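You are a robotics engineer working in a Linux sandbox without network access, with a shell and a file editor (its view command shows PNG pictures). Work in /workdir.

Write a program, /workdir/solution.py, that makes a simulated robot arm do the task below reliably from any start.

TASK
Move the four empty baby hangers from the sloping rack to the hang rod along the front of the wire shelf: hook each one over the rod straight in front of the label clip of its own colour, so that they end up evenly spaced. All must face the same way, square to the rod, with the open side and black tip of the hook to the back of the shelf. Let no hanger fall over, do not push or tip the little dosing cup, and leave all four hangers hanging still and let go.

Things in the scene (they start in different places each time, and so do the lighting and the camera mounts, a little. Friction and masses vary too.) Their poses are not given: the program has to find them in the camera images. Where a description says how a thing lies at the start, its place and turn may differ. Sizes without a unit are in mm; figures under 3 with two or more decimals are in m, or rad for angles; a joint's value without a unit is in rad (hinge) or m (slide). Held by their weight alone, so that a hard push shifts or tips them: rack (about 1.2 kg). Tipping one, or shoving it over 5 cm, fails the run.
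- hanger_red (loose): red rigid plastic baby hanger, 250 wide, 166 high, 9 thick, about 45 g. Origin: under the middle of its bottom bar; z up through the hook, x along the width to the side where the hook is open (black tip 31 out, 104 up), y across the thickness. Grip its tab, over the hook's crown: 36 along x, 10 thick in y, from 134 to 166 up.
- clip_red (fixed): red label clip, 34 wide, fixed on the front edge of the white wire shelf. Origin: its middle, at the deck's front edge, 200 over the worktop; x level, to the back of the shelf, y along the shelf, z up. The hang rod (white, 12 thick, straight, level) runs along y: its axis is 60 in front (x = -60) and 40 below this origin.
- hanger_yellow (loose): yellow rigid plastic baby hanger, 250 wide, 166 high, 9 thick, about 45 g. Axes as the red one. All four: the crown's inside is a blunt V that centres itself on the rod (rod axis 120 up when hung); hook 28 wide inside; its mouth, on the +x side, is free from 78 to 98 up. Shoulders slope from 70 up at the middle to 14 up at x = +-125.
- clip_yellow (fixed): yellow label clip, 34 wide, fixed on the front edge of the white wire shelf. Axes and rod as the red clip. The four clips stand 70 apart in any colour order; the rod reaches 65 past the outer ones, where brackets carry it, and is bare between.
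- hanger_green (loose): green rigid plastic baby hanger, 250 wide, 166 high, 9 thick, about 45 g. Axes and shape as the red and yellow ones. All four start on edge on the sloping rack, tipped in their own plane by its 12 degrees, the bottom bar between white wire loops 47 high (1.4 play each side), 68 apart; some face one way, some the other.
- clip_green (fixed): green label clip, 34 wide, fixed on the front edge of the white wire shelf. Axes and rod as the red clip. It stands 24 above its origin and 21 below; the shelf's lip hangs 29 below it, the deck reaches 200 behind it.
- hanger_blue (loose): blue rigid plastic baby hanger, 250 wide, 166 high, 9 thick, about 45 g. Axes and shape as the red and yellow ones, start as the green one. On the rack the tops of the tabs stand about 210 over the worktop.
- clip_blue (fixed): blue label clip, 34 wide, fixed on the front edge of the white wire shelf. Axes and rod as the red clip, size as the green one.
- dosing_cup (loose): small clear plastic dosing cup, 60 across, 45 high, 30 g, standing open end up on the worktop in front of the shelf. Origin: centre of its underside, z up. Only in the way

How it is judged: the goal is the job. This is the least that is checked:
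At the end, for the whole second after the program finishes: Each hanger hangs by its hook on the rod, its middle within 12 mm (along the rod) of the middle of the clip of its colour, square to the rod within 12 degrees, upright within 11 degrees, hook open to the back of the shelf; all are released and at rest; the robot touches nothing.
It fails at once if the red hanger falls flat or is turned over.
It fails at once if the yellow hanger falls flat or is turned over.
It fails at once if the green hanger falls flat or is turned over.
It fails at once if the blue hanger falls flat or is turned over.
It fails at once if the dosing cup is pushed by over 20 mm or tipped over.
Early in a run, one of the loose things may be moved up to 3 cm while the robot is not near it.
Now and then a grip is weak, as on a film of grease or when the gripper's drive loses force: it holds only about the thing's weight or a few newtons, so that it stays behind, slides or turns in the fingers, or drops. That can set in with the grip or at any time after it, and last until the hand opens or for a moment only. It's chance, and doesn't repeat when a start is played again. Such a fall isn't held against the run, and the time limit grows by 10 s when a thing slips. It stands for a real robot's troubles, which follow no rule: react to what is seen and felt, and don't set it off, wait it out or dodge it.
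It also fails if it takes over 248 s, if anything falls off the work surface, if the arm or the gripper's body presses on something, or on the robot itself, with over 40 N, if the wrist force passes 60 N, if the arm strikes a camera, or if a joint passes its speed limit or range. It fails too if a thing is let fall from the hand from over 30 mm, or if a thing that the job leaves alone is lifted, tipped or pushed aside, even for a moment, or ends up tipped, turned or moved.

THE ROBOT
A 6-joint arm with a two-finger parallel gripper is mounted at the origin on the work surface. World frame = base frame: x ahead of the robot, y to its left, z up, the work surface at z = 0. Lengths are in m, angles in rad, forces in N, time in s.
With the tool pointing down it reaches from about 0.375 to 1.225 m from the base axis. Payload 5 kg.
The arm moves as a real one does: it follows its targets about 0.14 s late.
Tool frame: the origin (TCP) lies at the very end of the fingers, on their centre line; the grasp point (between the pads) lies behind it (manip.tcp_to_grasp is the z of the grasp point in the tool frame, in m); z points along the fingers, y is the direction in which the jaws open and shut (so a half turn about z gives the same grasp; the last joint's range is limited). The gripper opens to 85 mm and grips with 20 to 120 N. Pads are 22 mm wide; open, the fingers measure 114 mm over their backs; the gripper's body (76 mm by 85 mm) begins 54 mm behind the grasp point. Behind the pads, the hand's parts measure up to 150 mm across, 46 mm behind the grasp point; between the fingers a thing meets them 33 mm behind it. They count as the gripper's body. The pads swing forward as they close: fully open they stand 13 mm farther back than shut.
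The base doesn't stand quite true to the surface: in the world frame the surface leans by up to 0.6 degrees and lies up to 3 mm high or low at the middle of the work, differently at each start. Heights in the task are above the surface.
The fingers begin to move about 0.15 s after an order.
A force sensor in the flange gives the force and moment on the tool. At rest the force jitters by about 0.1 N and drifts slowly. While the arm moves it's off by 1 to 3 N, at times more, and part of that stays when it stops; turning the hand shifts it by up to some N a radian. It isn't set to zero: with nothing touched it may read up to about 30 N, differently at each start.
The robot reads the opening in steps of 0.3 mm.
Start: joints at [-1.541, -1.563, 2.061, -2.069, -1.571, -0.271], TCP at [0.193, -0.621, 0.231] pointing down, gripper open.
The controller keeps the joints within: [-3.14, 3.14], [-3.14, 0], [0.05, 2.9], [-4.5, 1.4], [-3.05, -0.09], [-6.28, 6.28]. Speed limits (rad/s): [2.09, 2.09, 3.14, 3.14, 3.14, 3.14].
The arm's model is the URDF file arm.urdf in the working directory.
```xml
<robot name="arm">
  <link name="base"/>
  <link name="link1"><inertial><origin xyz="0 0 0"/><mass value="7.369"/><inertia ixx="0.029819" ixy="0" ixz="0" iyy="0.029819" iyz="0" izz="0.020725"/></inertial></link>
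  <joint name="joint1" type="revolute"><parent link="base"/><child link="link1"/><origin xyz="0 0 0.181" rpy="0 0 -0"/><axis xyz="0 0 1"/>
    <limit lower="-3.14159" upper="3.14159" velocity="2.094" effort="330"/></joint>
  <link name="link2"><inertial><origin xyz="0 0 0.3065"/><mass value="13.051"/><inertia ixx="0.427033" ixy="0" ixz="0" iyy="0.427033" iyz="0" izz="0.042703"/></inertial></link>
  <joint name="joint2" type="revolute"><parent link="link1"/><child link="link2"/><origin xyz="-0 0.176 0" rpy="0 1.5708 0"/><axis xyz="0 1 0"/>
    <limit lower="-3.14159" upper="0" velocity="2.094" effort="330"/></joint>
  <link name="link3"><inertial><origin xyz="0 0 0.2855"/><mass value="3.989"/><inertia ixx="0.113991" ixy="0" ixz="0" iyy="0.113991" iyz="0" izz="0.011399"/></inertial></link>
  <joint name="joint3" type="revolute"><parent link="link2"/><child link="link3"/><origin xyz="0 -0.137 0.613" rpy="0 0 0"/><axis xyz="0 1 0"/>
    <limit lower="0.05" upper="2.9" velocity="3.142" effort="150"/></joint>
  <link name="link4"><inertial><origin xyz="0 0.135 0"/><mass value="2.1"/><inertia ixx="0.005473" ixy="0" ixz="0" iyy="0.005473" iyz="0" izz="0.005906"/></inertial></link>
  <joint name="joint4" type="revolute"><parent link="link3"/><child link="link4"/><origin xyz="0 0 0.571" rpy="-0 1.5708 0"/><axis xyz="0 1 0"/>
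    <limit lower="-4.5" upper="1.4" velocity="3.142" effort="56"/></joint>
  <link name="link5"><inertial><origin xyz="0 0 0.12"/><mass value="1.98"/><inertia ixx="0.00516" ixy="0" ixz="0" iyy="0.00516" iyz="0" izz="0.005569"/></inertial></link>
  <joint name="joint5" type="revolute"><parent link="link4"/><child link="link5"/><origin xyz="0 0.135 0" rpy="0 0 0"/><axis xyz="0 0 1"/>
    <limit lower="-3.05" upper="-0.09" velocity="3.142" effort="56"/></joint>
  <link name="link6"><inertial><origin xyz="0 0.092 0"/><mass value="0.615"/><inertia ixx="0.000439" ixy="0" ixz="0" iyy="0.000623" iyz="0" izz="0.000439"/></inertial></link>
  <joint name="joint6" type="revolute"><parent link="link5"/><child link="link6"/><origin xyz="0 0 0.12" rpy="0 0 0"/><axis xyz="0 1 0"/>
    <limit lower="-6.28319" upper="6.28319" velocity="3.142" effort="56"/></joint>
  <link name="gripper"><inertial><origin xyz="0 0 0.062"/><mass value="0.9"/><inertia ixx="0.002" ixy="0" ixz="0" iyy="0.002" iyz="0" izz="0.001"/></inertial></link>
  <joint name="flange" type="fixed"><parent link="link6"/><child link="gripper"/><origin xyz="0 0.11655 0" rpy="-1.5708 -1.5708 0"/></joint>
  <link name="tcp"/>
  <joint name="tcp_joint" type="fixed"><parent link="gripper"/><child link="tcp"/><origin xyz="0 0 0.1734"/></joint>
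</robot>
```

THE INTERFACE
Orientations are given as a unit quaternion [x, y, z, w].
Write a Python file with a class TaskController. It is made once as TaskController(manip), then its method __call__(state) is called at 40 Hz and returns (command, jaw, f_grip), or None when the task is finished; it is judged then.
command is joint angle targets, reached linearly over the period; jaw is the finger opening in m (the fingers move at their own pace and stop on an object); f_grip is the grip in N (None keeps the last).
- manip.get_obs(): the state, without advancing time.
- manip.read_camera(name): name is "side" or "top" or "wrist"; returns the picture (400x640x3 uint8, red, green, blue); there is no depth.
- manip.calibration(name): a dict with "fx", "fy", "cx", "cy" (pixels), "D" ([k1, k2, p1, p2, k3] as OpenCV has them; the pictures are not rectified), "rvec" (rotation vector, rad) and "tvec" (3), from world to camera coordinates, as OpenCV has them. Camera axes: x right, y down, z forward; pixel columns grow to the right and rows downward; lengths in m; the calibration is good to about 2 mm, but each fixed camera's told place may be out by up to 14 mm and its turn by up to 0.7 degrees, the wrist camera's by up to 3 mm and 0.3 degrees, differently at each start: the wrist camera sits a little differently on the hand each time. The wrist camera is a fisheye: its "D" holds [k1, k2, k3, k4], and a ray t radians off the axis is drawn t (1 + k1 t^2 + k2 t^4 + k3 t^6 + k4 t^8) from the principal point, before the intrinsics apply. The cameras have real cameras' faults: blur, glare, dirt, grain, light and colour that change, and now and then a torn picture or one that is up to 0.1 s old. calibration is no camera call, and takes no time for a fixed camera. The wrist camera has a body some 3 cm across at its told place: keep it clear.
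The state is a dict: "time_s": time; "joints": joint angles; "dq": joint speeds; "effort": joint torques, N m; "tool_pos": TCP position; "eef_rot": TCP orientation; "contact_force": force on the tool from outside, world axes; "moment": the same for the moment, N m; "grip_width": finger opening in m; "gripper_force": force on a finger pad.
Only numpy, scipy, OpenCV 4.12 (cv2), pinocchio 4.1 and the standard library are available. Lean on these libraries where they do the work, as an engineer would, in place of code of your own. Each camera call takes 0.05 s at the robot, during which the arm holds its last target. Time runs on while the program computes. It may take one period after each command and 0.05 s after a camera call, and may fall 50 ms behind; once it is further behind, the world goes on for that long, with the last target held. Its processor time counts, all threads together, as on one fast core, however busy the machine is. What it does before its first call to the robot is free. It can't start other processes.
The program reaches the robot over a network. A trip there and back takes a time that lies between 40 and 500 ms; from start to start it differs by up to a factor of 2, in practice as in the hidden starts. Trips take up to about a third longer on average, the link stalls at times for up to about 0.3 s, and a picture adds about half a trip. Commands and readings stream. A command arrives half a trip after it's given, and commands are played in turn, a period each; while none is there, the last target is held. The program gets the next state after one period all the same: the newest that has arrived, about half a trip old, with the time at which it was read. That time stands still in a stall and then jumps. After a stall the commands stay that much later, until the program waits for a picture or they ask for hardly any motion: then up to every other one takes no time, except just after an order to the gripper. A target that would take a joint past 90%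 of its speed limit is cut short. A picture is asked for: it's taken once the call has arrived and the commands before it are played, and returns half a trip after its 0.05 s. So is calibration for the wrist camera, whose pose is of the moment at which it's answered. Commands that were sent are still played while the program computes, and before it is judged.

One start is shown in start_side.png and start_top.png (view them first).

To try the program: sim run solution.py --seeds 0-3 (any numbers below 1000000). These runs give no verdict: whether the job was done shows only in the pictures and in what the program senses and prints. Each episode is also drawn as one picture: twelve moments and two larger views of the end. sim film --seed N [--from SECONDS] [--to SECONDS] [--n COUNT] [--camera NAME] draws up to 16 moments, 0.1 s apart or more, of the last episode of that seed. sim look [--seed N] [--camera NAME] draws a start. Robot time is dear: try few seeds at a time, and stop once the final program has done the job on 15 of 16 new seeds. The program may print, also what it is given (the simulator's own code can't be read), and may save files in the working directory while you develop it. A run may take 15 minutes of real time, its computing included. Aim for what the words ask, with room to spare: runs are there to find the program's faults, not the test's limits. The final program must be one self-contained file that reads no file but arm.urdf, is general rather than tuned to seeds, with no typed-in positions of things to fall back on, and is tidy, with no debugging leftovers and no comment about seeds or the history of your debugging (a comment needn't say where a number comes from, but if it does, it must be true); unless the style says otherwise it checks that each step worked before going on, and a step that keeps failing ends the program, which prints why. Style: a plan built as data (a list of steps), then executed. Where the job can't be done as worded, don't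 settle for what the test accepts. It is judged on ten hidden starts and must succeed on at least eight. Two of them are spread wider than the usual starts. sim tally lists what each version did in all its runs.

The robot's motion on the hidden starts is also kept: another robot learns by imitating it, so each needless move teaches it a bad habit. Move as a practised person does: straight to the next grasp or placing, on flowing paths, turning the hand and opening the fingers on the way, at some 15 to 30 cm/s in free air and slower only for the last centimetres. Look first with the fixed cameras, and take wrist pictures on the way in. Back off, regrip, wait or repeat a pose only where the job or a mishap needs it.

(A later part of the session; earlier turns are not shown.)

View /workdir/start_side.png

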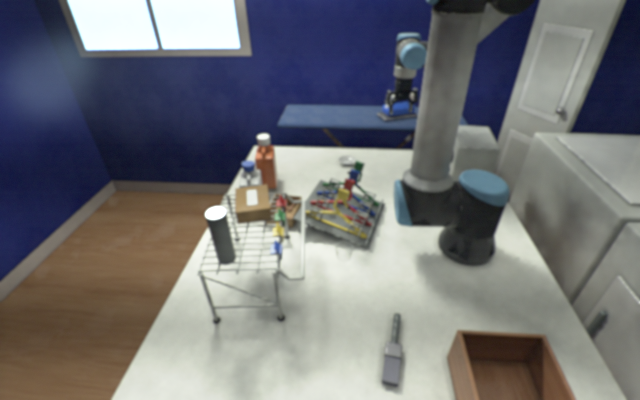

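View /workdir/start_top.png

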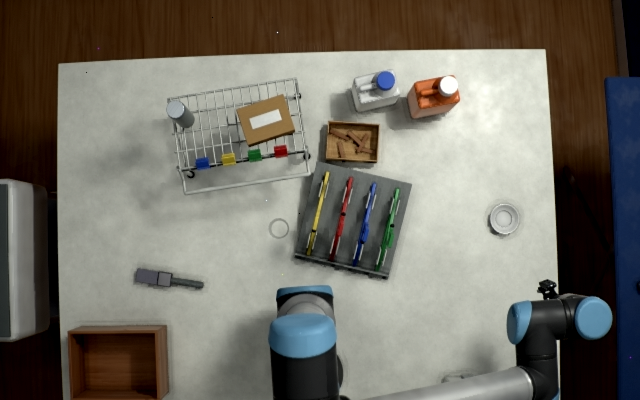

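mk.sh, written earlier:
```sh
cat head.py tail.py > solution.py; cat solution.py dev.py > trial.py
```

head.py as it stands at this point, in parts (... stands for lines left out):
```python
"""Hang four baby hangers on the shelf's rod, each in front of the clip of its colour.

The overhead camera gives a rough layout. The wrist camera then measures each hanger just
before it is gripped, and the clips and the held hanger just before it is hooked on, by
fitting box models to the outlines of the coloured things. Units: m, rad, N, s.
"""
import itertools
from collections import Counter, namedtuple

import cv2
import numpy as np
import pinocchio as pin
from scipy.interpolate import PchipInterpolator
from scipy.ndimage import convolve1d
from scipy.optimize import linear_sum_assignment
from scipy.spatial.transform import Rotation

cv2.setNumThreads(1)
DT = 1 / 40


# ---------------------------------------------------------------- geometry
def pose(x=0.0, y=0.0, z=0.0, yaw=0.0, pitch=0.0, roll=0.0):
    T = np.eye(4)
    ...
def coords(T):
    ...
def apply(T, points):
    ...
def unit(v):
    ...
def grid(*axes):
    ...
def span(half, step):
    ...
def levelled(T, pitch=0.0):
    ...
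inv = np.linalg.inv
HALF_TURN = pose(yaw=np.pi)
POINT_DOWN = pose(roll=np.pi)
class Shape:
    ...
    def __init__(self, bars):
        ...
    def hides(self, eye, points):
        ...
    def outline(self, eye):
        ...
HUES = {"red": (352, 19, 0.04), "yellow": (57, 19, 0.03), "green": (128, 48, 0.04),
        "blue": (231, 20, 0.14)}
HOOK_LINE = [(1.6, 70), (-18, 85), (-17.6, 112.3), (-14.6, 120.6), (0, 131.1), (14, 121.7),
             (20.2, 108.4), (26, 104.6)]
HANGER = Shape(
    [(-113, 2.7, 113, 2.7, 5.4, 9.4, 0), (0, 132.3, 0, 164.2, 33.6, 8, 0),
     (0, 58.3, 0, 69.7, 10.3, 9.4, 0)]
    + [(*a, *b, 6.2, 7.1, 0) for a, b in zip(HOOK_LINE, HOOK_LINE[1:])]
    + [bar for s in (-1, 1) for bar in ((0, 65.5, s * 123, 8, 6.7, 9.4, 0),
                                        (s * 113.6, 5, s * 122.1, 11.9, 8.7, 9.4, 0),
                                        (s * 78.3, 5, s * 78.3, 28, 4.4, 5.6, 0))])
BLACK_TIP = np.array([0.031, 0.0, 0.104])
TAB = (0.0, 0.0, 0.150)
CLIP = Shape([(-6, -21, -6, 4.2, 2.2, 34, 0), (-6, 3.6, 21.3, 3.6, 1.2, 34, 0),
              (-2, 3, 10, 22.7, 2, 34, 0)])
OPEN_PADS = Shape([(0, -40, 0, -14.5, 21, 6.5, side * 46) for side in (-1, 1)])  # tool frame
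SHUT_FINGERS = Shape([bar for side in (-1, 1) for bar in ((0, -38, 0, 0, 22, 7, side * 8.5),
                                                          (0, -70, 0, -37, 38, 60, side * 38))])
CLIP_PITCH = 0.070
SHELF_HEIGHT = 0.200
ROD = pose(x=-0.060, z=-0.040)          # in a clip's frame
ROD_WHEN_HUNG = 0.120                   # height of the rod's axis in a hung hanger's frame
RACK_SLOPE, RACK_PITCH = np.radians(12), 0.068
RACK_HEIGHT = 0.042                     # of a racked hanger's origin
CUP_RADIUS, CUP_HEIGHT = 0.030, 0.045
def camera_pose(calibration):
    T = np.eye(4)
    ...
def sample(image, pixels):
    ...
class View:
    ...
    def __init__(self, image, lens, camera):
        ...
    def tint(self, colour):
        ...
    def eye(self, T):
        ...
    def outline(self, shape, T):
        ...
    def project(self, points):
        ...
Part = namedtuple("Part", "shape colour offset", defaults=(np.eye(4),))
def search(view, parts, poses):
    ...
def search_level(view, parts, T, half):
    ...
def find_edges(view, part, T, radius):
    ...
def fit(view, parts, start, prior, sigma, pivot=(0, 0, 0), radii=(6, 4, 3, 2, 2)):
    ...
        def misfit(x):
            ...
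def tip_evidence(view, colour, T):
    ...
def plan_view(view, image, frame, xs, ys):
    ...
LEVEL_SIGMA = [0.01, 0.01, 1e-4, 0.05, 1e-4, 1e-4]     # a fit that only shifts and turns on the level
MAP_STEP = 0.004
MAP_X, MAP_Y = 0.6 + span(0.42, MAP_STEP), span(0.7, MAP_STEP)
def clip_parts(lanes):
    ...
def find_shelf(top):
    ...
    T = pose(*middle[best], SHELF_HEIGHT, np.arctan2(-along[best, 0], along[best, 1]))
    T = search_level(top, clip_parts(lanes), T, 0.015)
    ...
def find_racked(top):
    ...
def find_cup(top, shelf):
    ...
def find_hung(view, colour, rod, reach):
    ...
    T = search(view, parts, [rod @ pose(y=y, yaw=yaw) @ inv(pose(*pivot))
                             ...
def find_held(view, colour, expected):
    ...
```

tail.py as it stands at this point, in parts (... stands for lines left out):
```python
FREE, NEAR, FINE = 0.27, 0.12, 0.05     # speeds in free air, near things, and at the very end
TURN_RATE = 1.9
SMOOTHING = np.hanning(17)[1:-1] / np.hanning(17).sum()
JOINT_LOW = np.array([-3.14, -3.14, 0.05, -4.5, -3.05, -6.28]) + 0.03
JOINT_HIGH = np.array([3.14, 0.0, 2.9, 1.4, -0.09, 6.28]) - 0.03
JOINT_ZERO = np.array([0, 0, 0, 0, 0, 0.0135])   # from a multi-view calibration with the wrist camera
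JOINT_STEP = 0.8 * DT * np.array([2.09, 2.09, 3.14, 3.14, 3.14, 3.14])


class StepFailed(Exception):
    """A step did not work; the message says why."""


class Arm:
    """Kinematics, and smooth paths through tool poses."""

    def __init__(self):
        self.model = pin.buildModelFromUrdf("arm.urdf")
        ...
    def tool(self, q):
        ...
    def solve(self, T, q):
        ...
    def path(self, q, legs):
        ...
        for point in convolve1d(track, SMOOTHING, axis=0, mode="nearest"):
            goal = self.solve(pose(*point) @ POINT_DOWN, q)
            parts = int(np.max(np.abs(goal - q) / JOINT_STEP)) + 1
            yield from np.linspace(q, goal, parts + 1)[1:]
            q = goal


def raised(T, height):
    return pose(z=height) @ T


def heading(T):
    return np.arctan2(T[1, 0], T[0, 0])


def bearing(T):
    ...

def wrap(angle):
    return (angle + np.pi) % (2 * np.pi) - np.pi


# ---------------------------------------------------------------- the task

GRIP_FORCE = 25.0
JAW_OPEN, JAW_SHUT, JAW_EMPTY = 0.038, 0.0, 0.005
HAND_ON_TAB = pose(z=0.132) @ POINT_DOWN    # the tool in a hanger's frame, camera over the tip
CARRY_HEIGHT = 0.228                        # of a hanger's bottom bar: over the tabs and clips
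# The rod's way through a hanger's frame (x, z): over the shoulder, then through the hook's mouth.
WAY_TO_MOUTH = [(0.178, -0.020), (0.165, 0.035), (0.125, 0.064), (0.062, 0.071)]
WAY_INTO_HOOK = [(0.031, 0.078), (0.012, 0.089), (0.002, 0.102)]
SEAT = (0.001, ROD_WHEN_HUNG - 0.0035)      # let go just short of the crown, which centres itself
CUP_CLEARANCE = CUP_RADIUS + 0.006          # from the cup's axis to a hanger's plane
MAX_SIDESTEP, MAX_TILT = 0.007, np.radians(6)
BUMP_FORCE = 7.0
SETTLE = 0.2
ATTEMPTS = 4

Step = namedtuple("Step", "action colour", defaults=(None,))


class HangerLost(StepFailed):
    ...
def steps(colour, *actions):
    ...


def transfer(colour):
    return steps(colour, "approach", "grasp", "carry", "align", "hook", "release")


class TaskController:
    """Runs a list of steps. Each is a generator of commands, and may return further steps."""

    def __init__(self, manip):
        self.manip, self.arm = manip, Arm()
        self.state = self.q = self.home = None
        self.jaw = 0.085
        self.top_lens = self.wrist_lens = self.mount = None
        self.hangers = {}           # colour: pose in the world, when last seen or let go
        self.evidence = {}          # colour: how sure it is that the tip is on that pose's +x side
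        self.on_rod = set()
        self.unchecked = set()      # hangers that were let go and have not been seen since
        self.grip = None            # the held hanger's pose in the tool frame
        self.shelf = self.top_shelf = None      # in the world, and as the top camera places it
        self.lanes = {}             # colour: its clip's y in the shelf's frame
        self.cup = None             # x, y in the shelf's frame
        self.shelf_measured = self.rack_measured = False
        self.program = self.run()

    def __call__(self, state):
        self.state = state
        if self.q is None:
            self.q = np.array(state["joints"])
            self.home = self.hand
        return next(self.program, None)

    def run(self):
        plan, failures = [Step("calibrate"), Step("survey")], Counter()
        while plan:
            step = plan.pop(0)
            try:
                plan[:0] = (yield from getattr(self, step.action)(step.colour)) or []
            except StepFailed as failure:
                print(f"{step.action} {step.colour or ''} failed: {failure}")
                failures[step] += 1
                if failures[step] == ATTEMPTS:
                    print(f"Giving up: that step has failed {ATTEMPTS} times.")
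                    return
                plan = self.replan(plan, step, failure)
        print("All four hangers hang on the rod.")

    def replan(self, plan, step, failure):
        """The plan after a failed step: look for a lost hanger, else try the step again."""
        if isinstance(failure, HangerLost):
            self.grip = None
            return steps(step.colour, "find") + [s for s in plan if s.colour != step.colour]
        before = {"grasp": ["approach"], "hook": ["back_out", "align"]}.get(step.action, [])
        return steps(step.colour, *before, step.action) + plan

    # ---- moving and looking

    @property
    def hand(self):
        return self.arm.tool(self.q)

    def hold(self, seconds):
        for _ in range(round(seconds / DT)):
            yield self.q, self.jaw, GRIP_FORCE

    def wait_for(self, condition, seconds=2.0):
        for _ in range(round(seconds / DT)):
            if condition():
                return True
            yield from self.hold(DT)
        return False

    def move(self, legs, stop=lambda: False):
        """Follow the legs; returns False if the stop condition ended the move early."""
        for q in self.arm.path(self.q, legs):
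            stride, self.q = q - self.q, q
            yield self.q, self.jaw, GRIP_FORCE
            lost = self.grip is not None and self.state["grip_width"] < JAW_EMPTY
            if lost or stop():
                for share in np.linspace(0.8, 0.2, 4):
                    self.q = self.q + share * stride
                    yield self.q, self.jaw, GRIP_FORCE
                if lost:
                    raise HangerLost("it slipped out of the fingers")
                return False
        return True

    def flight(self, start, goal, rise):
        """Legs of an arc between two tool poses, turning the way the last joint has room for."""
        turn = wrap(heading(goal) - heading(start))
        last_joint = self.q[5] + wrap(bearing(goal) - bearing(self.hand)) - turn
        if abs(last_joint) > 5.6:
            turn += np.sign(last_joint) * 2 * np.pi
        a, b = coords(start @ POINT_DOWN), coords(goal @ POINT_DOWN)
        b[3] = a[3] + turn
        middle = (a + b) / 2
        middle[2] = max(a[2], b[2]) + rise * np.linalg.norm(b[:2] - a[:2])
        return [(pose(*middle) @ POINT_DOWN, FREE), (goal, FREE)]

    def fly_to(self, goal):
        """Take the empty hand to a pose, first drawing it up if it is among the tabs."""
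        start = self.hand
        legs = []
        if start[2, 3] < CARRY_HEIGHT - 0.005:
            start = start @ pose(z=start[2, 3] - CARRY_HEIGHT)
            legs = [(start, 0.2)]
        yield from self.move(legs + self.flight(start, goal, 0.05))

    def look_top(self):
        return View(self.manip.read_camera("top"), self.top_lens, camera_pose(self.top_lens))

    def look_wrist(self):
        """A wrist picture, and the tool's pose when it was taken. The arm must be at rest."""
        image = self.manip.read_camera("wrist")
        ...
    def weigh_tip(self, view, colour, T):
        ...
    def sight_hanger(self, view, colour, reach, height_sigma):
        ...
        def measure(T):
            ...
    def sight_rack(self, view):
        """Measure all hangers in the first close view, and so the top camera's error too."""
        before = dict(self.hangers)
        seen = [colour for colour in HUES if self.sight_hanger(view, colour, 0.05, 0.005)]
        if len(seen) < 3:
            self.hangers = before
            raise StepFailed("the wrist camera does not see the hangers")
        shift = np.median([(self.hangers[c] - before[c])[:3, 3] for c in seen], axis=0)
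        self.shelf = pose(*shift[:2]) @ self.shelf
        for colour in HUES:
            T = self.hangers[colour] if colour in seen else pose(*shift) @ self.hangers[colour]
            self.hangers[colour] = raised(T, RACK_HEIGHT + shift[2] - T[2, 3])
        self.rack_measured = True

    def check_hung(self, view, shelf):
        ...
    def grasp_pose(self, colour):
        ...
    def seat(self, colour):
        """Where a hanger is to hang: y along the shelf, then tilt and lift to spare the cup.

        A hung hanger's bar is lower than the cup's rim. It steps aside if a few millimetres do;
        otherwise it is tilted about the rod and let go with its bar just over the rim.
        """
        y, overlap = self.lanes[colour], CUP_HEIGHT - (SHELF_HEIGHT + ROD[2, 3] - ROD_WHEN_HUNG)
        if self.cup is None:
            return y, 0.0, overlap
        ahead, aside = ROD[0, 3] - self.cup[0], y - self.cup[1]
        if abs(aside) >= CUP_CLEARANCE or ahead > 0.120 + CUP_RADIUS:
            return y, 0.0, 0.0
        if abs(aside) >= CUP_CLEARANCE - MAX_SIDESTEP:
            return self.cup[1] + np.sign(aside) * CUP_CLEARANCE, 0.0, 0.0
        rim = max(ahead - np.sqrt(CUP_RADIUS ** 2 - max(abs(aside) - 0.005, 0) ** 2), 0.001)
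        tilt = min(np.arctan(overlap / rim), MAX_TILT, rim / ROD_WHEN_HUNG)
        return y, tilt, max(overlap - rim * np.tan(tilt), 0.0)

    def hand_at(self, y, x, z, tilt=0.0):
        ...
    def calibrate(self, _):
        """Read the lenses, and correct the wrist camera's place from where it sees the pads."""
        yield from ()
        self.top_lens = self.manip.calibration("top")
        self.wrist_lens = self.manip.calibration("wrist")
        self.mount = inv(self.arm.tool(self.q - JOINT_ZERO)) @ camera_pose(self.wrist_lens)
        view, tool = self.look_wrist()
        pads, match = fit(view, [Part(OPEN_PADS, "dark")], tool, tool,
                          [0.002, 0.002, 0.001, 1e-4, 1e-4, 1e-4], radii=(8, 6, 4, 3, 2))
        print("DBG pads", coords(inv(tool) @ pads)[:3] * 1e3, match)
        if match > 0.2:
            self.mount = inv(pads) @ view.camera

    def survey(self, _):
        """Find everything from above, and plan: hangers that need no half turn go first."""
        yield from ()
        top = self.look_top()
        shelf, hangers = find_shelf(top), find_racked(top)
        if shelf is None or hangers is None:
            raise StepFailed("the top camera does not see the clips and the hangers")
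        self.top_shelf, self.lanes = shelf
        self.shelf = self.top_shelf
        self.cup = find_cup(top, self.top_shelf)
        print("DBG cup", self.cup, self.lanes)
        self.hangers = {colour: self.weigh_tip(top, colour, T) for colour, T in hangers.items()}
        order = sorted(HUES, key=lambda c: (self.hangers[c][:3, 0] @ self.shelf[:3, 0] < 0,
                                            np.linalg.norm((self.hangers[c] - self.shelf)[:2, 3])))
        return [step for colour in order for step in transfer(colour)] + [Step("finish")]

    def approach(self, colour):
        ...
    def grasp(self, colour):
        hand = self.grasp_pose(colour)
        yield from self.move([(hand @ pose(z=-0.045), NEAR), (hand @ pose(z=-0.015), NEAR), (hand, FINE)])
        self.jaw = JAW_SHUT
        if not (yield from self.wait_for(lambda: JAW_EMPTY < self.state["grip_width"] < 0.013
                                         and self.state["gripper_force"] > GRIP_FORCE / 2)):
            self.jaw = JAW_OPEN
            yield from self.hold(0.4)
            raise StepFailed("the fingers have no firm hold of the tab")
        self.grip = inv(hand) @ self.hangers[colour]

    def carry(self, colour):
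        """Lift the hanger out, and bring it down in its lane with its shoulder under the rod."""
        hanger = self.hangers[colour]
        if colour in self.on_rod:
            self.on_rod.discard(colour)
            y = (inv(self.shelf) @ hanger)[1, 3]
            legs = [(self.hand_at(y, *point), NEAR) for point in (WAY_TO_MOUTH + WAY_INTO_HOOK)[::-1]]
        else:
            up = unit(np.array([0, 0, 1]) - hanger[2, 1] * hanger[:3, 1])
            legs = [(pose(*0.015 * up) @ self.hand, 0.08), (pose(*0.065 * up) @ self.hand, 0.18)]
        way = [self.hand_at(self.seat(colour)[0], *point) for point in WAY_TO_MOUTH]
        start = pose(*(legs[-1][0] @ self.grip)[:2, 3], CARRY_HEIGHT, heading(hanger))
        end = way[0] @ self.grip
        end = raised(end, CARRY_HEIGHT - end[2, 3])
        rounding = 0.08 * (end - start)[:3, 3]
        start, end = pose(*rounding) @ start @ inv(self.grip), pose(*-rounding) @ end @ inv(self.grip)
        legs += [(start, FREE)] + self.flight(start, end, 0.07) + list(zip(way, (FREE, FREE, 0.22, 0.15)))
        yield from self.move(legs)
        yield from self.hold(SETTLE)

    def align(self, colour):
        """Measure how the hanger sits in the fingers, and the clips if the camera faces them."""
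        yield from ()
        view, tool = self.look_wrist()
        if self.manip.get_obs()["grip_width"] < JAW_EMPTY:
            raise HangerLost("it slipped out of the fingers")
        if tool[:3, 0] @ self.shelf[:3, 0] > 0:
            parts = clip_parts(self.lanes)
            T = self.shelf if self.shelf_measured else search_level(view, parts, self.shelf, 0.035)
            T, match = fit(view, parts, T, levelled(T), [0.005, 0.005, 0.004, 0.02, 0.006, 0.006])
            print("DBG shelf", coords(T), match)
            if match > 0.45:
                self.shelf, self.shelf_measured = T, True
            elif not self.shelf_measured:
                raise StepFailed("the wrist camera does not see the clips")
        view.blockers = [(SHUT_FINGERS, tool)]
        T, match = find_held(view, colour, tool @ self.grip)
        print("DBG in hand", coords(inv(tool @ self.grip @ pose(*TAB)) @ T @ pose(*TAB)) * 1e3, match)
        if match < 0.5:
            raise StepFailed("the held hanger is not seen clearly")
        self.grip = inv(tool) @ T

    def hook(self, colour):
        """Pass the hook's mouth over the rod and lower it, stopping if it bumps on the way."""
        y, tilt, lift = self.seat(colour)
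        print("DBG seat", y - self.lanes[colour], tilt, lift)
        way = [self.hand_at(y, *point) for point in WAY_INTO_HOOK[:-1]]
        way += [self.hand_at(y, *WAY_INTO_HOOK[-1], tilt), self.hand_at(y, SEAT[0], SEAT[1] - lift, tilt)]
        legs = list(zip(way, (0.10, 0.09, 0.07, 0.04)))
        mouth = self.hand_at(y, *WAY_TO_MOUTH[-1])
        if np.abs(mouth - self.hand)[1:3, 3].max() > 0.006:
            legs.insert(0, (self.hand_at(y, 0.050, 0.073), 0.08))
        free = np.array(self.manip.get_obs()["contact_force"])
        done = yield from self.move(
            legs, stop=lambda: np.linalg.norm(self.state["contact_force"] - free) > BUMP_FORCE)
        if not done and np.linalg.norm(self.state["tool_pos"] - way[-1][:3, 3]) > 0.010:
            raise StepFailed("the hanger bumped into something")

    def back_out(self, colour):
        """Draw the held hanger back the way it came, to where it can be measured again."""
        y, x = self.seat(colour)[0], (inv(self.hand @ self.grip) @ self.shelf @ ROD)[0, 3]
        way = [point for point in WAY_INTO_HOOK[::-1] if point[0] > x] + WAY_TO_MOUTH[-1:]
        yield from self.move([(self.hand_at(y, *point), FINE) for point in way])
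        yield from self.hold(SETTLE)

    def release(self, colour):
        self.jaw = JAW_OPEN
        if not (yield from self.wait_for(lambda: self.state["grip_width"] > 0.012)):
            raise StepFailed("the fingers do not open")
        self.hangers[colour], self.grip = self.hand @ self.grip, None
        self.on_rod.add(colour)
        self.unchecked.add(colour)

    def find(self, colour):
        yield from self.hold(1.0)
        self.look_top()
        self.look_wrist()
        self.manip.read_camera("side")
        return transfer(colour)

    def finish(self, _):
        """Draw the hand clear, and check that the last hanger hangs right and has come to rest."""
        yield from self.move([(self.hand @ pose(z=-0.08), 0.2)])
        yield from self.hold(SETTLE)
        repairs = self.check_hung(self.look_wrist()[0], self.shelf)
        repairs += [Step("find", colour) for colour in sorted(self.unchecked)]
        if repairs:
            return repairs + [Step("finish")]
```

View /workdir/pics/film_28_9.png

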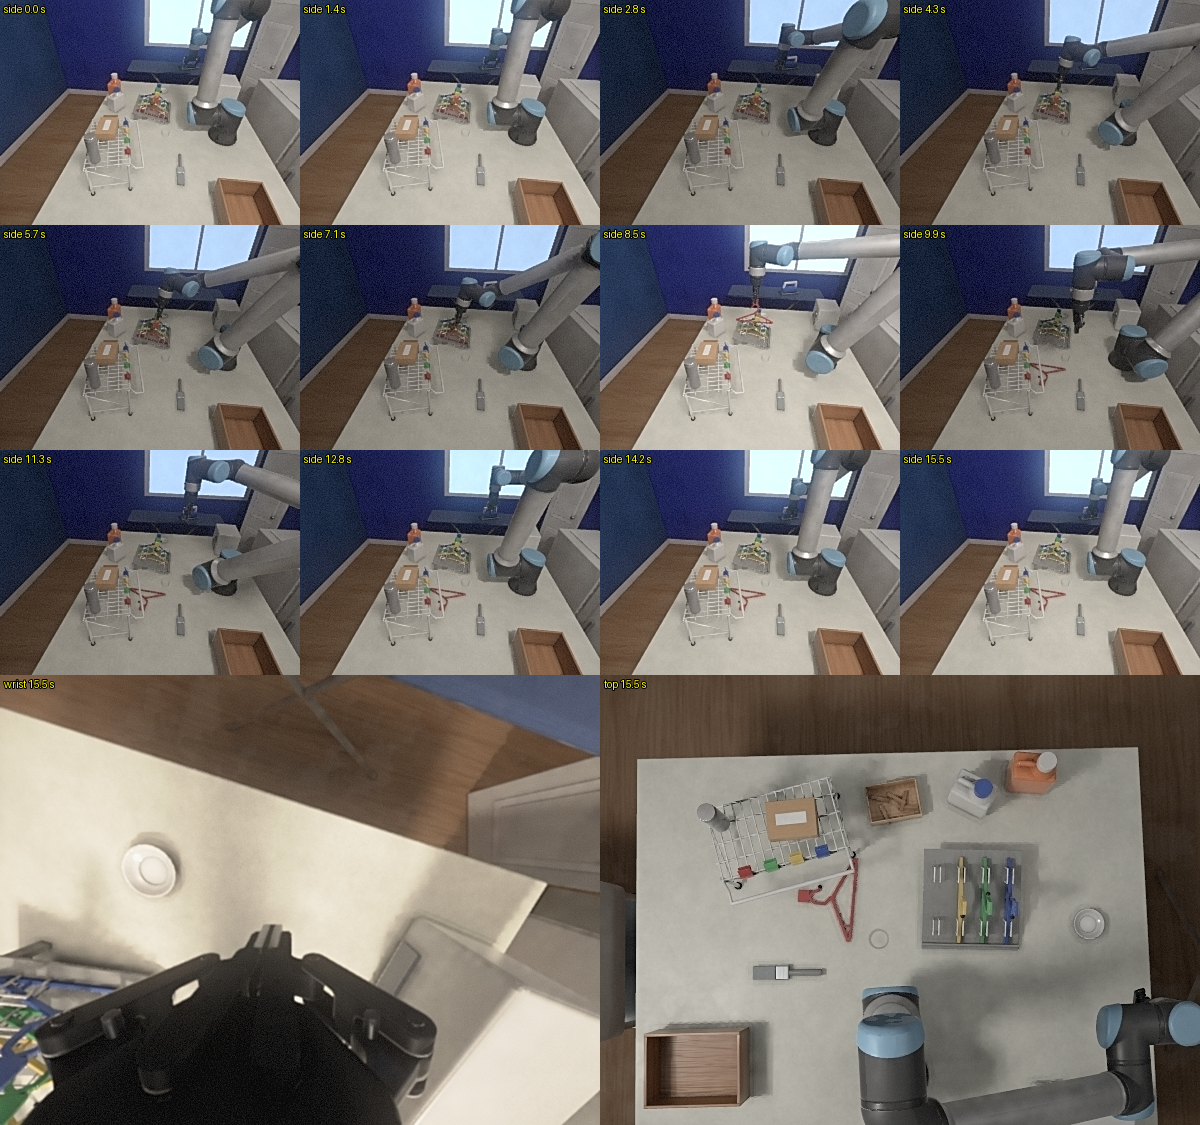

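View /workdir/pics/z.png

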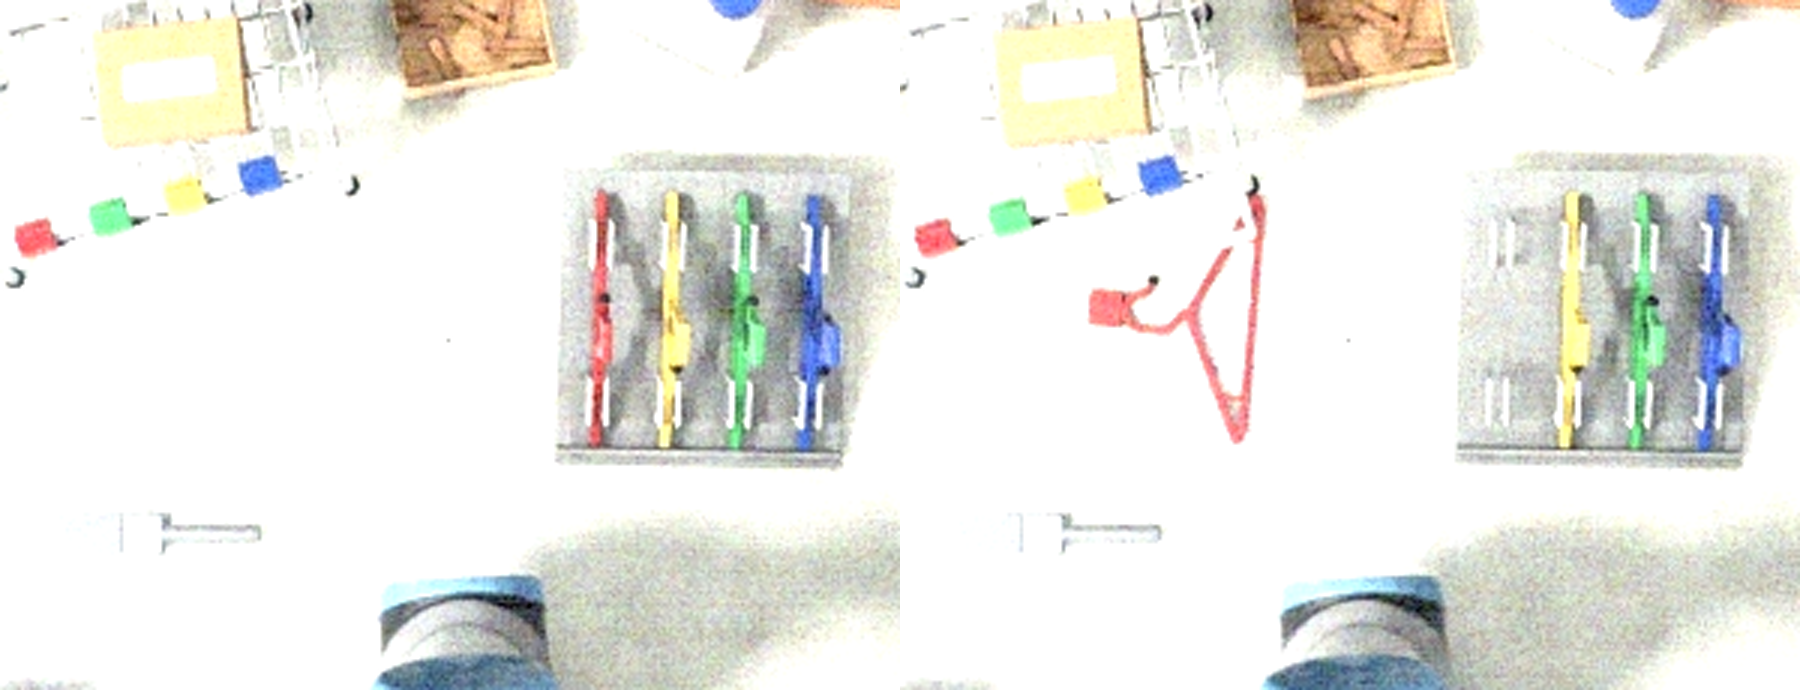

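```bash
cd /workdir; export OMP_NUM_THREADS=1 OPENBLAS_NUM_THREADS=1; python3 - <<'E'
s=open('head.py').read()
s=s.replace("import itertools\n","import inspect\nimport itertools\n").replace("from scipy.spatial.transform","from scipy.spatial import cKDTree\nfrom scipy.spatial.transform")
s+='''

def find_lying(top, colour):
    """Find a hanger that lies on its side anywhere in the top picture; returns pose and match."""
    step = 2 * MAP_STEP
    xs, ys = MAP_X[::2], MAP_Y[::2]
    tint = plan_view(top, cv2.GaussianBlur(top.tint(colour), (0, 0), 1.5), pose(), xs, ys)
    peaks = []
    for yaw, roll in itertools.product(np.radians(np.arange(0, 360, 8)), (-np.pi / 2, np.pi / 2)):
        T = pose(yaw=yaw, roll=roll) @ inv(pose(*MIDDLE))
        cells = np.round(apply(T, HANGER.edges[::4, 0])[:, :2] / step).astype(int) + 20
        shape = np.zeros((41, 41), np.float32)
        shape[tuple(cells.T)] = 1
        score = cv2.filter2D(tint, -1, shape - cv2.blur(shape, (7, 7)), borderType=cv2.BORDER_CONSTANT)
        i, j = np.unravel_index(score.argmax(), score.shape)
        peaks.append((score[i, j], pose(xs[i], ys[j], 0.005) @ T))
    parts, fits = [Part(HANGER, colour)], []
    for _, T in sorted(peaks, key=lambda peak: -peak[0])[:6]:
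        T = search_level(top, parts, T, 0.01)
        fits.append(fit(top, parts, T, T, [0.01, 0.03, 0.01, 0.1, 0.1, 0.1], MIDDLE, (5, 4, 3, 2, 2)))
    return max(fits, key=lambda result: result[1])
'''
s=s.replace("TAB = (0.0, 0.0, 0.150)","TAB, MIDDLE = (0.0, 0.0, 0.150), (0.0, 0.0, 0.060)")
open('head.py','w').write(s)

s=open('tail.py').read()
# ---- arm
s=s.replace('''

def raised(T, height):''','''
    def flight(self, q, start, goal, rise):
        """Legs of an arc between two tool poses, turning the way the last joint has room for."""
        now = self.tool(q)
        turn = wrap(heading(goal) - heading(start))
        last_joint = (q[5] + wrap(bearing(goal) - bearing(now))
                      - wrap(heading(start) - heading(now)) - turn)
        if abs(last_joint) > 5.6:
            turn += np.sign(last_joint) * 2 * np.pi
        a, b = coords(start @ POINT_DOWN), coords(goal @ POINT_DOWN)
        b[3] = a[3] + turn
        middle = (a + b) / 2
        middle[2] = max(a[2], b[2]) + rise * np.linalg.norm(b[:2] - a[:2])
        return [(pose(*middle) @ POINT_DOWN, FREE), (goal, FREE)]

    def try_path(self, q, legs, obstacles, held=None):
        """The joints at the end of the legs, or None if hand or held hanger would hit something."""
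        try:
            path = list(self.path(q, legs))
        except StepFailed:
            return None
        for q in path[::3] + path[-1:]:
            tool = self.tool(q)
            shoulder, elbow, wrist, knuckle = (self.data.oMi[k].translation for k in (2, 3, 4, 5))
            centres = np.vstack([apply(tool, HAND_BALLS[:, :3]), wrist, knuckle])
            radii = np.r_[HAND_BALLS[:, 3], 0.06, 0.06]
            if np.any(centres[2:, 2] < radii[2:]):
                return None
            if held is not None:
                bars = apply(tool @ held, HANGER.edges[::24, 0])
                centres, radii = np.vstack([centres, bars]), np.r_[radii, np.full(len(bars), 0.004)]
            hub = self.data.oMi[1].translation
            body = np.vstack([np.linspace([0, 0, 0], hub, 4), np.linspace(hub, shoulder, 4),
                              np.linspace(shoulder, (shoulder + elbow) / 2, 5)])
            if (np.any(obstacles.query(centres)[0] < radii)
                    or np.any(cKDTree(body).query(centres)[0] < radii + 0.09)):
                return None
        return path[-1]


def raised(T, height):''')
s=s.replace('''

class StepFailed''','''# Balls (x, y, z, radius) that cover the hand in the tool frame: fingers, links, body, wrist, camera.
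HAND_BALLS = np.array([(0, -35, -15, 14), (0, 35, -15, 14), (0, -48, -68, 25), (0, 48, -68, 25),
                       (0, 0, -100, 43), (0, 0, -145, 45), (0, 0, -195, 50), (0, 0, -245, 52),
                       (0, 0, -290, 62), (66, 20, -142, 28)]) / 1000


class StepFailed''',1)
a=s.index("    def flight(self, start");b=s.index("    def fly_to")
s=s[:a]+s[b:]
s=s.replace("self.flight(start","self.arm.flight(self.q, start")
s=s.replace("for q in self.arm.path(self.q, legs):\n            stride","for q in list(self.arm.path(self.q, legs)):\n            stride")
s=s.replace("self.jaw, GRIP_FORCE","self.jaw, self.squeeze").replace("        self.jaw = 0.085\n","        self.jaw, self.squeeze = 0.085, GRIP_FORCE\n")
s=s.replace("        yield from ()\n","")
s=s.replace("GRIP_FORCE = 25.0","GRIP_FORCE, PINCH_FORCE = 25.0, 60.0").replace("JAW_OPEN, JAW_SHUT, JAW_EMPTY = 0.038, 0.0, 0.005","JAW_WIDE, JAW_OPEN, JAW_EMPTY, JAW_SHUT = 0.056, 0.038, 0.005, 0.0")
s=s.replace("                plan[:0] = (yield from getattr(self, step.action)(step.colour)) or []\n","""                outcome = getattr(self, step.action)(step.colour)
                if inspect.isgenerator(outcome):
                    outcome = yield from outcome
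                plan[:0] = outcome or []
""").replace("Each is a generator of commands, and may return further steps.","A step yields commands if it moves, and may return further steps.")
s=s.replace("        self.on_rod = set()\n","        self.slots = {}             # colour: its pose when it last stood on the rack\n        self.on_rod = set()\n")
s=s.replace("        self.program = self.run()","        self.stand = None           # how a pinched hanger gets to the rack: legs, and its slot\n        self.program = self.run()")
a=s.index("    def replan");b=s.index("    # ---- moving and looking")
s=s[:a]+'''    def replan(self, plan, step, failure):
        """The plan after a failed step."""
        colour = step.colour
        others = [s for s in plan if s.colour != colour]
        if step.action in ("find", "pinch"):
            # The next hanger goes first: that frees a slot and may clear the way.
            after = next((i + 1 for i, s in enumerate(others) if s.action == "release"), 0)
            return others[:after] + steps(colour, "find") + others[after:]
        if isinstance(failure, HangerLost):
            self.grip = None
            left_behind = np.linalg.norm((self.hand - self.hangers[colour])[:2, 3]) < 0.1
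            if step.action == "carry" and left_behind:
                return transfer(colour) + others
            return steps(colour, "find") + others
        if step.action in ("grasp", "carry") and self.grip is None:
            return transfer(colour) + others
        if step.action == "hook":
            return steps(colour, "back_out", "align", "hook") + plan
        return [step] + plan

'''+s[b:]
s=s.replace('''    def look_top(self):''','''    def close_on(self, width, force):
        """Shut the fingers on something of this width, and make sure that they hold it."""
        opening, self.jaw, self.squeeze = self.jaw, JAW_SHUT, force
        if not (yield from self.wait_for(lambda: abs(self.state["grip_width"] - width) < 0.004
                                         and self.state["gripper_force"] > force / 2)):
            yield from self.let_go(opening)
            raise StepFailed("the fingers have no firm hold of the tab")

    def let_go(self, opening):
        width, self.jaw = self.state["grip_width"], opening
        if not (yield from self.wait_for(
                lambda: self.state["grip_width"] > min(width + 0.002, opening - 0.002))):
            raise StepFailed("the fingers do not open")
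        self.grip = None

    def bump_guard(self):
        """A stop condition: the force on the hand has changed since now."""
        free = np.array(self.manip.get_obs()["contact_force"])
        return lambda: np.linalg.norm(self.state["contact_force"] - free) > BUMP_FORCE

    def look_top(self):''')
s=s.replace("        self.rack_measured = True\n","        self.slots, self.rack_measured = dict(self.hangers), True\n")
a=s.index("        self.jaw = JAW_SHUT\n        if not (yield from self.wait_for(lambda: JAW_EMPTY");b=s.index("        self.grip = inv(hand) @ self.hangers[colour]")
s=s[:a]+"        yield from self.close_on(0.010, GRIP_FORCE)\n"+s[b:]
a=s.index("    def carry");b=s.index("    def align")
s=s[:a]+'''    def way_in(self, colour):
        """Tool poses down a lane to the hook's mouth; scooped if the robot's base leaves no room."""
        y = self.seat(colour)[0]
        rear_end = apply(self.hand_at(y, *WAY_TO_MOUTH[0]) @ self.grip, (-0.125, 0, 0))
        scoop = np.interp(np.linalg.norm(rear_end[:2]), (0.14, 0.18), (MAX_SCOOP, 0))
        return [self.hand_at(y, *point, scoop * share)
                for point, share in zip(WAY_TO_MOUTH, (1, 1, 0.6, 0))]

    def carry(self, colour):
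        """Lift the hanger out, and bring it down in its lane with its shoulder under the rod."""
        hanger, hand = self.hangers[colour], self.hand
        if colour in self.on_rod:
            y = (inv(self.shelf) @ hanger)[1, 3]
            legs = [(self.hand_at(y, *point), NEAR) for point in (WAY_TO_MOUTH + WAY_INTO_HOOK)[::-1]]
        else:
            self.slots = {c: hanger if abs((inv(T) @ hanger)[1, 3]) < RACK_PITCH / 2 else T
                          for c, T in self.slots.items()}
            up = unit(np.array([0, 0, 1]) - hanger[2, 1] * hanger[:3, 1])
            legs = [(pose(*0.015 * up) @ hand, 0.07), (pose(*0.065 * up) @ hand, 0.18)]
        way = self.way_in(colour)
        start = pose(*(legs[-1][0] @ self.grip)[:2, 3], CARRY_HEIGHT, heading(hanger)) @ inv(self.grip)
        end = raised(way[0], max(start[2, 3] - way[0][2, 3], 0.02))
        rounding = 0.08 * (end - start)[:2, 3]
        start, end = pose(*rounding) @ start, pose(*-rounding) @ end
        legs += [(start, FREE)] + self.arm.flight(self.q, start, end, 0.07)
        legs += zip(way, (FREE, FREE, 0.22, 0.15))

        def slack_at_lift_off():
            return self.state["gripper_force"] < GRIP_FORCE / 2 and (self.hand - hand)[2, 3] < 0.012

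        if not (yield from self.move(legs, stop=slack_at_lift_off)):
            yield from self.let_go(JAW_OPEN)
            raise StepFailed("the grip went slack as it lifted")
        self.on_rod.discard(colour)
        yield from self.hold(SETTLE)

'''+s[b:]
s=s.replace("MAX_SIDESTEP, MAX_TILT = 0.007, np.radians(6)","MAX_SIDESTEP, MAX_TILT, MAX_SCOOP = 0.007, np.radians(6), np.radians(25)")
s=s.replace("""        view.blockers = [(SHUT_FINGERS, tool)]
        T, match = find_held(view, colour, tool @ self.grip)
        print("DBG in hand", coords(inv(tool @ self.grip @ pose(*TAB)) @ T @ pose(*TAB)) * 1e3, match)
        if match < 0.5:
            raise StepFailed("the held hanger is not seen clearly")
""","""        if self.cup is None:
            self.cup = find_cup(view, self.shelf)
        view.blockers = [(SHUT_FINGERS, tool)]
        T, match = find_held(view, colour, tool @ self.grip)
        print("DBG in hand", coords(inv(tool @ self.grip @ pose(*TAB)) @ T @ pose(*TAB)) * 1e3, match)
        if match < 0.45:
            raise StepFailed("the held hanger is not seen clearly")
""")
a=s.index("        free = np.array(self.manip.get_obs()[\"contact_force\"])\n        done");b=s.index("        if not done and")
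s=s[:a]+"        done = yield from self.move(legs, stop=self.bump_guard())\n"+s[b:]
a=s.index("    def release");b=s.index("    def finish")
s=s[:a]+'''    def release(self, colour):
        self.hangers[colour] = self.hand @ self.grip
        yield from self.let_go(JAW_OPEN)
        self.on_rod.add(colour)
        self.unchecked.add(colour)

'''+s[b:]
s+='''
    # ---- steps for a hanger that was dropped

    def find(self, colour):
        """Draw the arm aside and look for the hanger: on the rod, on the rack, or lying."""
        self.jaw = JAW_OPEN
        self.on_rod.discard(colour)
        self.unchecked.discard(colour)
        yield from self.fly_to(raised(self.home, 0.05))
        top, parts = self.look_top(), [Part(HANGER, colour)]
        to_world = pose(*(self.shelf - self.top_shelf)[:3, 3])
        hung, hung_match = find_hung(top, colour, self.top_shelf @ ROD, 0.16)
        starts = [search_level(top, parts, inv(to_world) @ T, 0.02) for T in self.slots.values()]
        racked, racked_match = max((fit(top, parts, T, T, LEVEL_SIGMA, radii=(3, 2, 2)) for T in starts),
                                   key=lambda result: result[1])
        lying, lying_match = find_lying(top, colour)
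        print("DBG find", hung_match, racked_match, lying_match, coords(lying))
        match = max(hung_match, racked_match, lying_match)
        if match < 0.35:
            raise StepFailed("the top camera does not see it")
        if match == lying_match:
            self.hangers[colour] = to_world @ lying
            return steps(colour, "pinch", "stand_up") + transfer(colour)
        if match == racked_match:
            self.evidence[colour] = 0.0
            self.hangers[colour] = to_world @ self.weigh_tip(top, colour, racked)
            return transfer(colour)
        self.on_rod.add(colour)
        self.hangers[colour] = to_world @ hung
        if abs((inv(self.top_shelf) @ hung)[1, 3] - self.lanes[colour]) > 0.009:
            return transfer(colour)

    def obstacles(self, colour):
        """Points on the shelf with its load, the cup, the rack's loops and the other hangers."""
        along, height = span(0.175, 0.008), -SHELF_HEIGHT * np.linspace(0, 1, 25)
        shelf = [grid([ROD[0, 3]], along, [ROD[2, 3]]), grid([-0.04, -0.02], [-0.17, 0.17], [-0.02]),
                 grid([-0.005], along, [-0.03, 0.02]), grid([0.0], [-0.175, 0.175], height),
                 grid(0.11 + span(0.09, 0.03), along[::2], [0.0, 0.06])]
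        if self.cup is not None:
            shelf.append(grid(self.cup[0] + span(0.025, 0.0125), self.cup[1] + span(0.025, 0.0125),
                              np.array([0.015, 0.03, CUP_HEIGHT]) - SHELF_HEIGHT))
        loops = grid(np.r_[span(0.02, 0.01) - 0.078, span(0.02, 0.01) + 0.078], [0.0], [0.02, 0.045])
        points = [apply(self.shelf, part.reshape(-1, 3)) for part in shelf]
        points += [apply(T, loops.reshape(-1, 3)) for T in self.slots.values()]
        points += [apply(T, HANGER.edges[::4, 0]) for c, T in self.hangers.items() if c != colour]
        return cKDTree(np.vstack(points))

    def plan_pinch(self, colour):
        """Search for a clear way to pinch a lying hanger's tab by its edges and stand it in a slot.

        The hand leans towards the hanger's top, so that it still comes from above once the
        hanger is upright. Returns the legs to the pinch, the legs from there, and the slot.
        """
        hanger, obstacles = self.hangers[colour], self.obstacles(colour)
        face_up = hanger @ pose(*TAB, roll=-np.sign(hanger[2, 1]) * np.pi / 2)
        towards_top = np.sign(face_up[:3, 1] @ hanger[:3, 2])
        for lean, camera in itertools.product(np.radians([40, 28, 50, 16]), (-1, 1)):
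            hand = (face_up @ pose(y=-0.006 * towards_top, z=0.011 * np.sin(lean) - 0.0035,
                                   roll=-towards_top * lean)
                    @ pose(yaw=camera * towards_top * np.pi / 2) @ POINT_DOWN)
            near = hand @ pose(z=-0.05)
            over = raised(near, 0.30 - near[2, 3])
            down = self.arm.flight(self.q, self.hand, over, 0.0)
            down += [(near, 0.2), (hand @ pose(z=-0.012), 0.08), (hand, 0.015)]
            q = self.arm.try_path(self.q, down, obstacles)
            if q is None:
                continue
            grip = inv(hand) @ hanger
            for (lift, slide), turn in itertools.product(
                    ((0.06, 0.0), (0.06, 0.07), (0.015, 0.07), (0.015, 0.14)), (0, 0.8, -0.8)):
                out = pose(*(self.shelf @ pose(yaw=turn))[:3, 0] * -slide) @ raised(hand, lift)
                high = raised(out, 0.40 - out[2, 3])
                up = [(raised(hand, lift), FINE), (out, 0.1), (raised(out, 0.04), 0.1), (high, 0.2)]
                q_high = self.arm.try_path(q, up, obstacles, grip)
                if q_high is not None:
                    break
            else:
                continue
            for slot, facing in itertools.product(self.slots.values(), (np.eye(4), HALF_TURN)):
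                slot = raised(slot @ pose(x=0.003 * np.sign(slot[2, 0])), 0.008) @ facing
                poised, over = (raised(slot, z) @ inv(grip) for z in (POISED, 0.20))
                across = self.arm.flight(q_high, high, over, 0.0) + [(poised, 0.15)]
                q_poised = self.arm.try_path(q_high, across, obstacles, grip)
                inside = [(slot @ inv(grip), NEAR)]
                if q_poised is not None and self.arm.try_path(q_poised, inside, obstacles) is not None:
                    return down, up + across, slot
        raise StepFailed("the hand has no clear way to pick it up where it lies")

    def pinch(self, colour):
        """Measure the lying hanger from above, and take its tab by the edges."""
        self.jaw, parts, T = JAW_WIDE, [Part(HANGER, colour)], self.hangers[colour]
        over = pose(*apply(T, MIDDLE)[:2], 0.30, heading(self.shelf)) @ pose(x=-0.03) @ POINT_DOWN
        yield from self.fly_to(over)
        yield from self.hold(SETTLE)
        view, _ = self.look_wrist()
        T = search(view, parts, [pose(x, y, z) @ T for x, y, z in itertools.product(
            span(0.012, 0.004), span(0.012, 0.004), span(0.04, 0.01))])
        T, match = fit(view, parts, T, T, [0.01, 0.02, 0.01, 0.2, 0.1, 0.2], MIDDLE, (10, 8, 6, 4, 3, 2, 2))
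        print("DBG lying", coords(T), match)
        if match < 0.4:
            raise StepFailed("the wrist camera does not see it clearly")
        self.hangers[colour] = T
        down, *self.stand = self.plan_pinch(colour)
        yield from self.move(down[:-2])
        yield from self.hold(0.4)
        yield from self.move(down[-2:], stop=self.bump_guard())
        yield from self.close_on(0.036, PINCH_FORCE)
        self.grip = inv(self.hand) @ T

    def stand_up(self, colour):
        """Turn the pinched hanger upright, lower it between the rack's loops and let it go."""
        legs, slot = self.stand
        yield from self.move(legs)
        yield from self.hold(SETTLE)
        view, tool = self.look_wrist()
        parts, tab = [Part(HANGER, colour)], pose(*TAB)
        T = search(view, parts, [tool @ self.grip @ tab @ pose(roll=roll) @ inv(tab)
                                 for roll in span(0.3, 0.015)])
        T, match = fit(view, parts, T, T, [0.001, 0.002, 0.002, 0.01, 0.01, 0.05], TAB)
        print("DBG pinched", coords(inv(tool @ self.grip @ tab) @ T @ tab) * 1e3, match)
        if match > 0.4:
            self.grip = inv(tool) @ T
        for nudge in (0.0, 0.003, -0.003):
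            goal = slot @ pose(y=nudge) @ inv(self.grip)
            way = [(raised(goal, POISED - 0.008), FINE), (raised(goal, 0.025), 0.02), (goal, FINE)]
            if (yield from self.move(way, stop=self.bump_guard())):
                break
            yield from self.move([(raised(goal, POISED), FINE)])
            yield from self.hold(0.5)
        else:
            self.stand = [(self.hand, FINE)], slot
            raise StepFailed("it does not go between the loops")
        yield from self.hold(SETTLE)
        yield from self.let_go(JAW_WIDE)
        self.hangers[colour], self.evidence[colour] = raised(slot, -0.008), 2.0
        back = self.hand @ pose(z=-0.03)
        yield from self.move([(back, NEAR), (raised(back, 0.08), FREE)])
'''
s=s.replace("BUMP_FORCE = 7.0","POISED = 0.060                              # height over its slot at which a hanger clears the loops\nBUMP_FORCE = 7.0")
open('tail.py','w').write(s)
E
cat > dropdev.py <<'E'
_B2 = TaskController
class TaskController(_B2):
    n = 0
    def __call__(s, st):
        r = super().__call__(st)
        if r and s.grip is not None and s.n == 0 and COND(s): s.n = 1
        if r and 0 < s.n < 10: s.n += 1; return r[0], 0.02, r[2]
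        return r
E
cat > mkdrop.sh <<'E'
sh mk.sh; (cat trial.py dropdev.py; echo "COND = lambda s: $1") > drop.py
E
sh mkdrop.sh "s.hand[1,3]>-0.02 and s.hand[2,3]>.3"; sim run drop.py --seeds 9 | grep -v -e "DBG cup" -e "DBG s"
```

```text
seed 9: ran (81.37 s, 2.94 s of it while the program computed)
  peaks (forces smoothed over 0.04 s; joint_speed as a share of its limit): {'wrist_N': 2.38, 'joint_speed': 0.63}
  printed:
    DBG pads [-0.2896  1.0928 -0.0452] 0.5
    carry red failed: it slipped out of the fingers
    DBG find 0.22972972972972974 0.0 0.8533724340175953 [ 0.5533  0.0561 -0.0116 -0.099   0.0254 -1.5874]
    DBG lying [ 0.5361  0.0517  0.0006 -0.1059  0.0148 -1.4964] 0.7514970059880239
    pinch red failed: the hand has no clear way to pick it up where it lies
    DBG in hand [ 1.2081  0.     -0.      0.      9.3072  0.    ] 0.7821782178217822
    DBG find 0.23648648648648649 0.0 0.8735294117647059 [ 0.5521  0.0563 -0.0125 -0.1042  0.0296 -1.4976]
    DBG lying [ 0.5365  0.0525  0.0002 -0.1026  0.0056 -1.5131] 0.7418397626112759
    pinch red failed: the hand has no clear way to pick it up where it lies
    DBG hung green [-0.0498  0.7857 -0.3439  2.7482 15.614   0.2318] 0.8482758620689655
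    DBG in hand [ 0.2609  0.     -2.2231  0.      1.0814  0.    ] 0.8446601941747572
    DBG find 0.23648648648648649 0.0 0.8672566371681416 [ 0.5518  0.0558 -0.0047 -0.0997  0.0603 -1.5371]
    DBG lying [ 0.5372  0.0527  0.0001 -0.1041  0.0302 -1.4346] 0.6902654867256637
    pinch red failed: the hand has no clear way to pick it up where it lies
    DBG hung yellow [ 0.892   0.1313 -0.1136 -4.8152 -7.8113 -1.0876] 0.636986301369863
    DBG in hand [-0.471  -0.      0.      0.     -2.3469 -0.    ] 0.9509803921568627
    DBG find 0.2702702702702703 0.0 0.7130177514792899 [ 0.5521  0.0559 -0.0008 -0.0972  0.0893 -1.5941]
    DBG lying [ 0.5365  0.0516  0.0001 -0.107   0.028  -1.4785] 0.5535714285714286
    pinch red failed: the hand has no clear way to pick it up where it lies
    Giving up: that step has failed 4 times.
    log r_15665916
seed 9 drawn, picture: /workdir/pics/film_29_9.png
1 run
```

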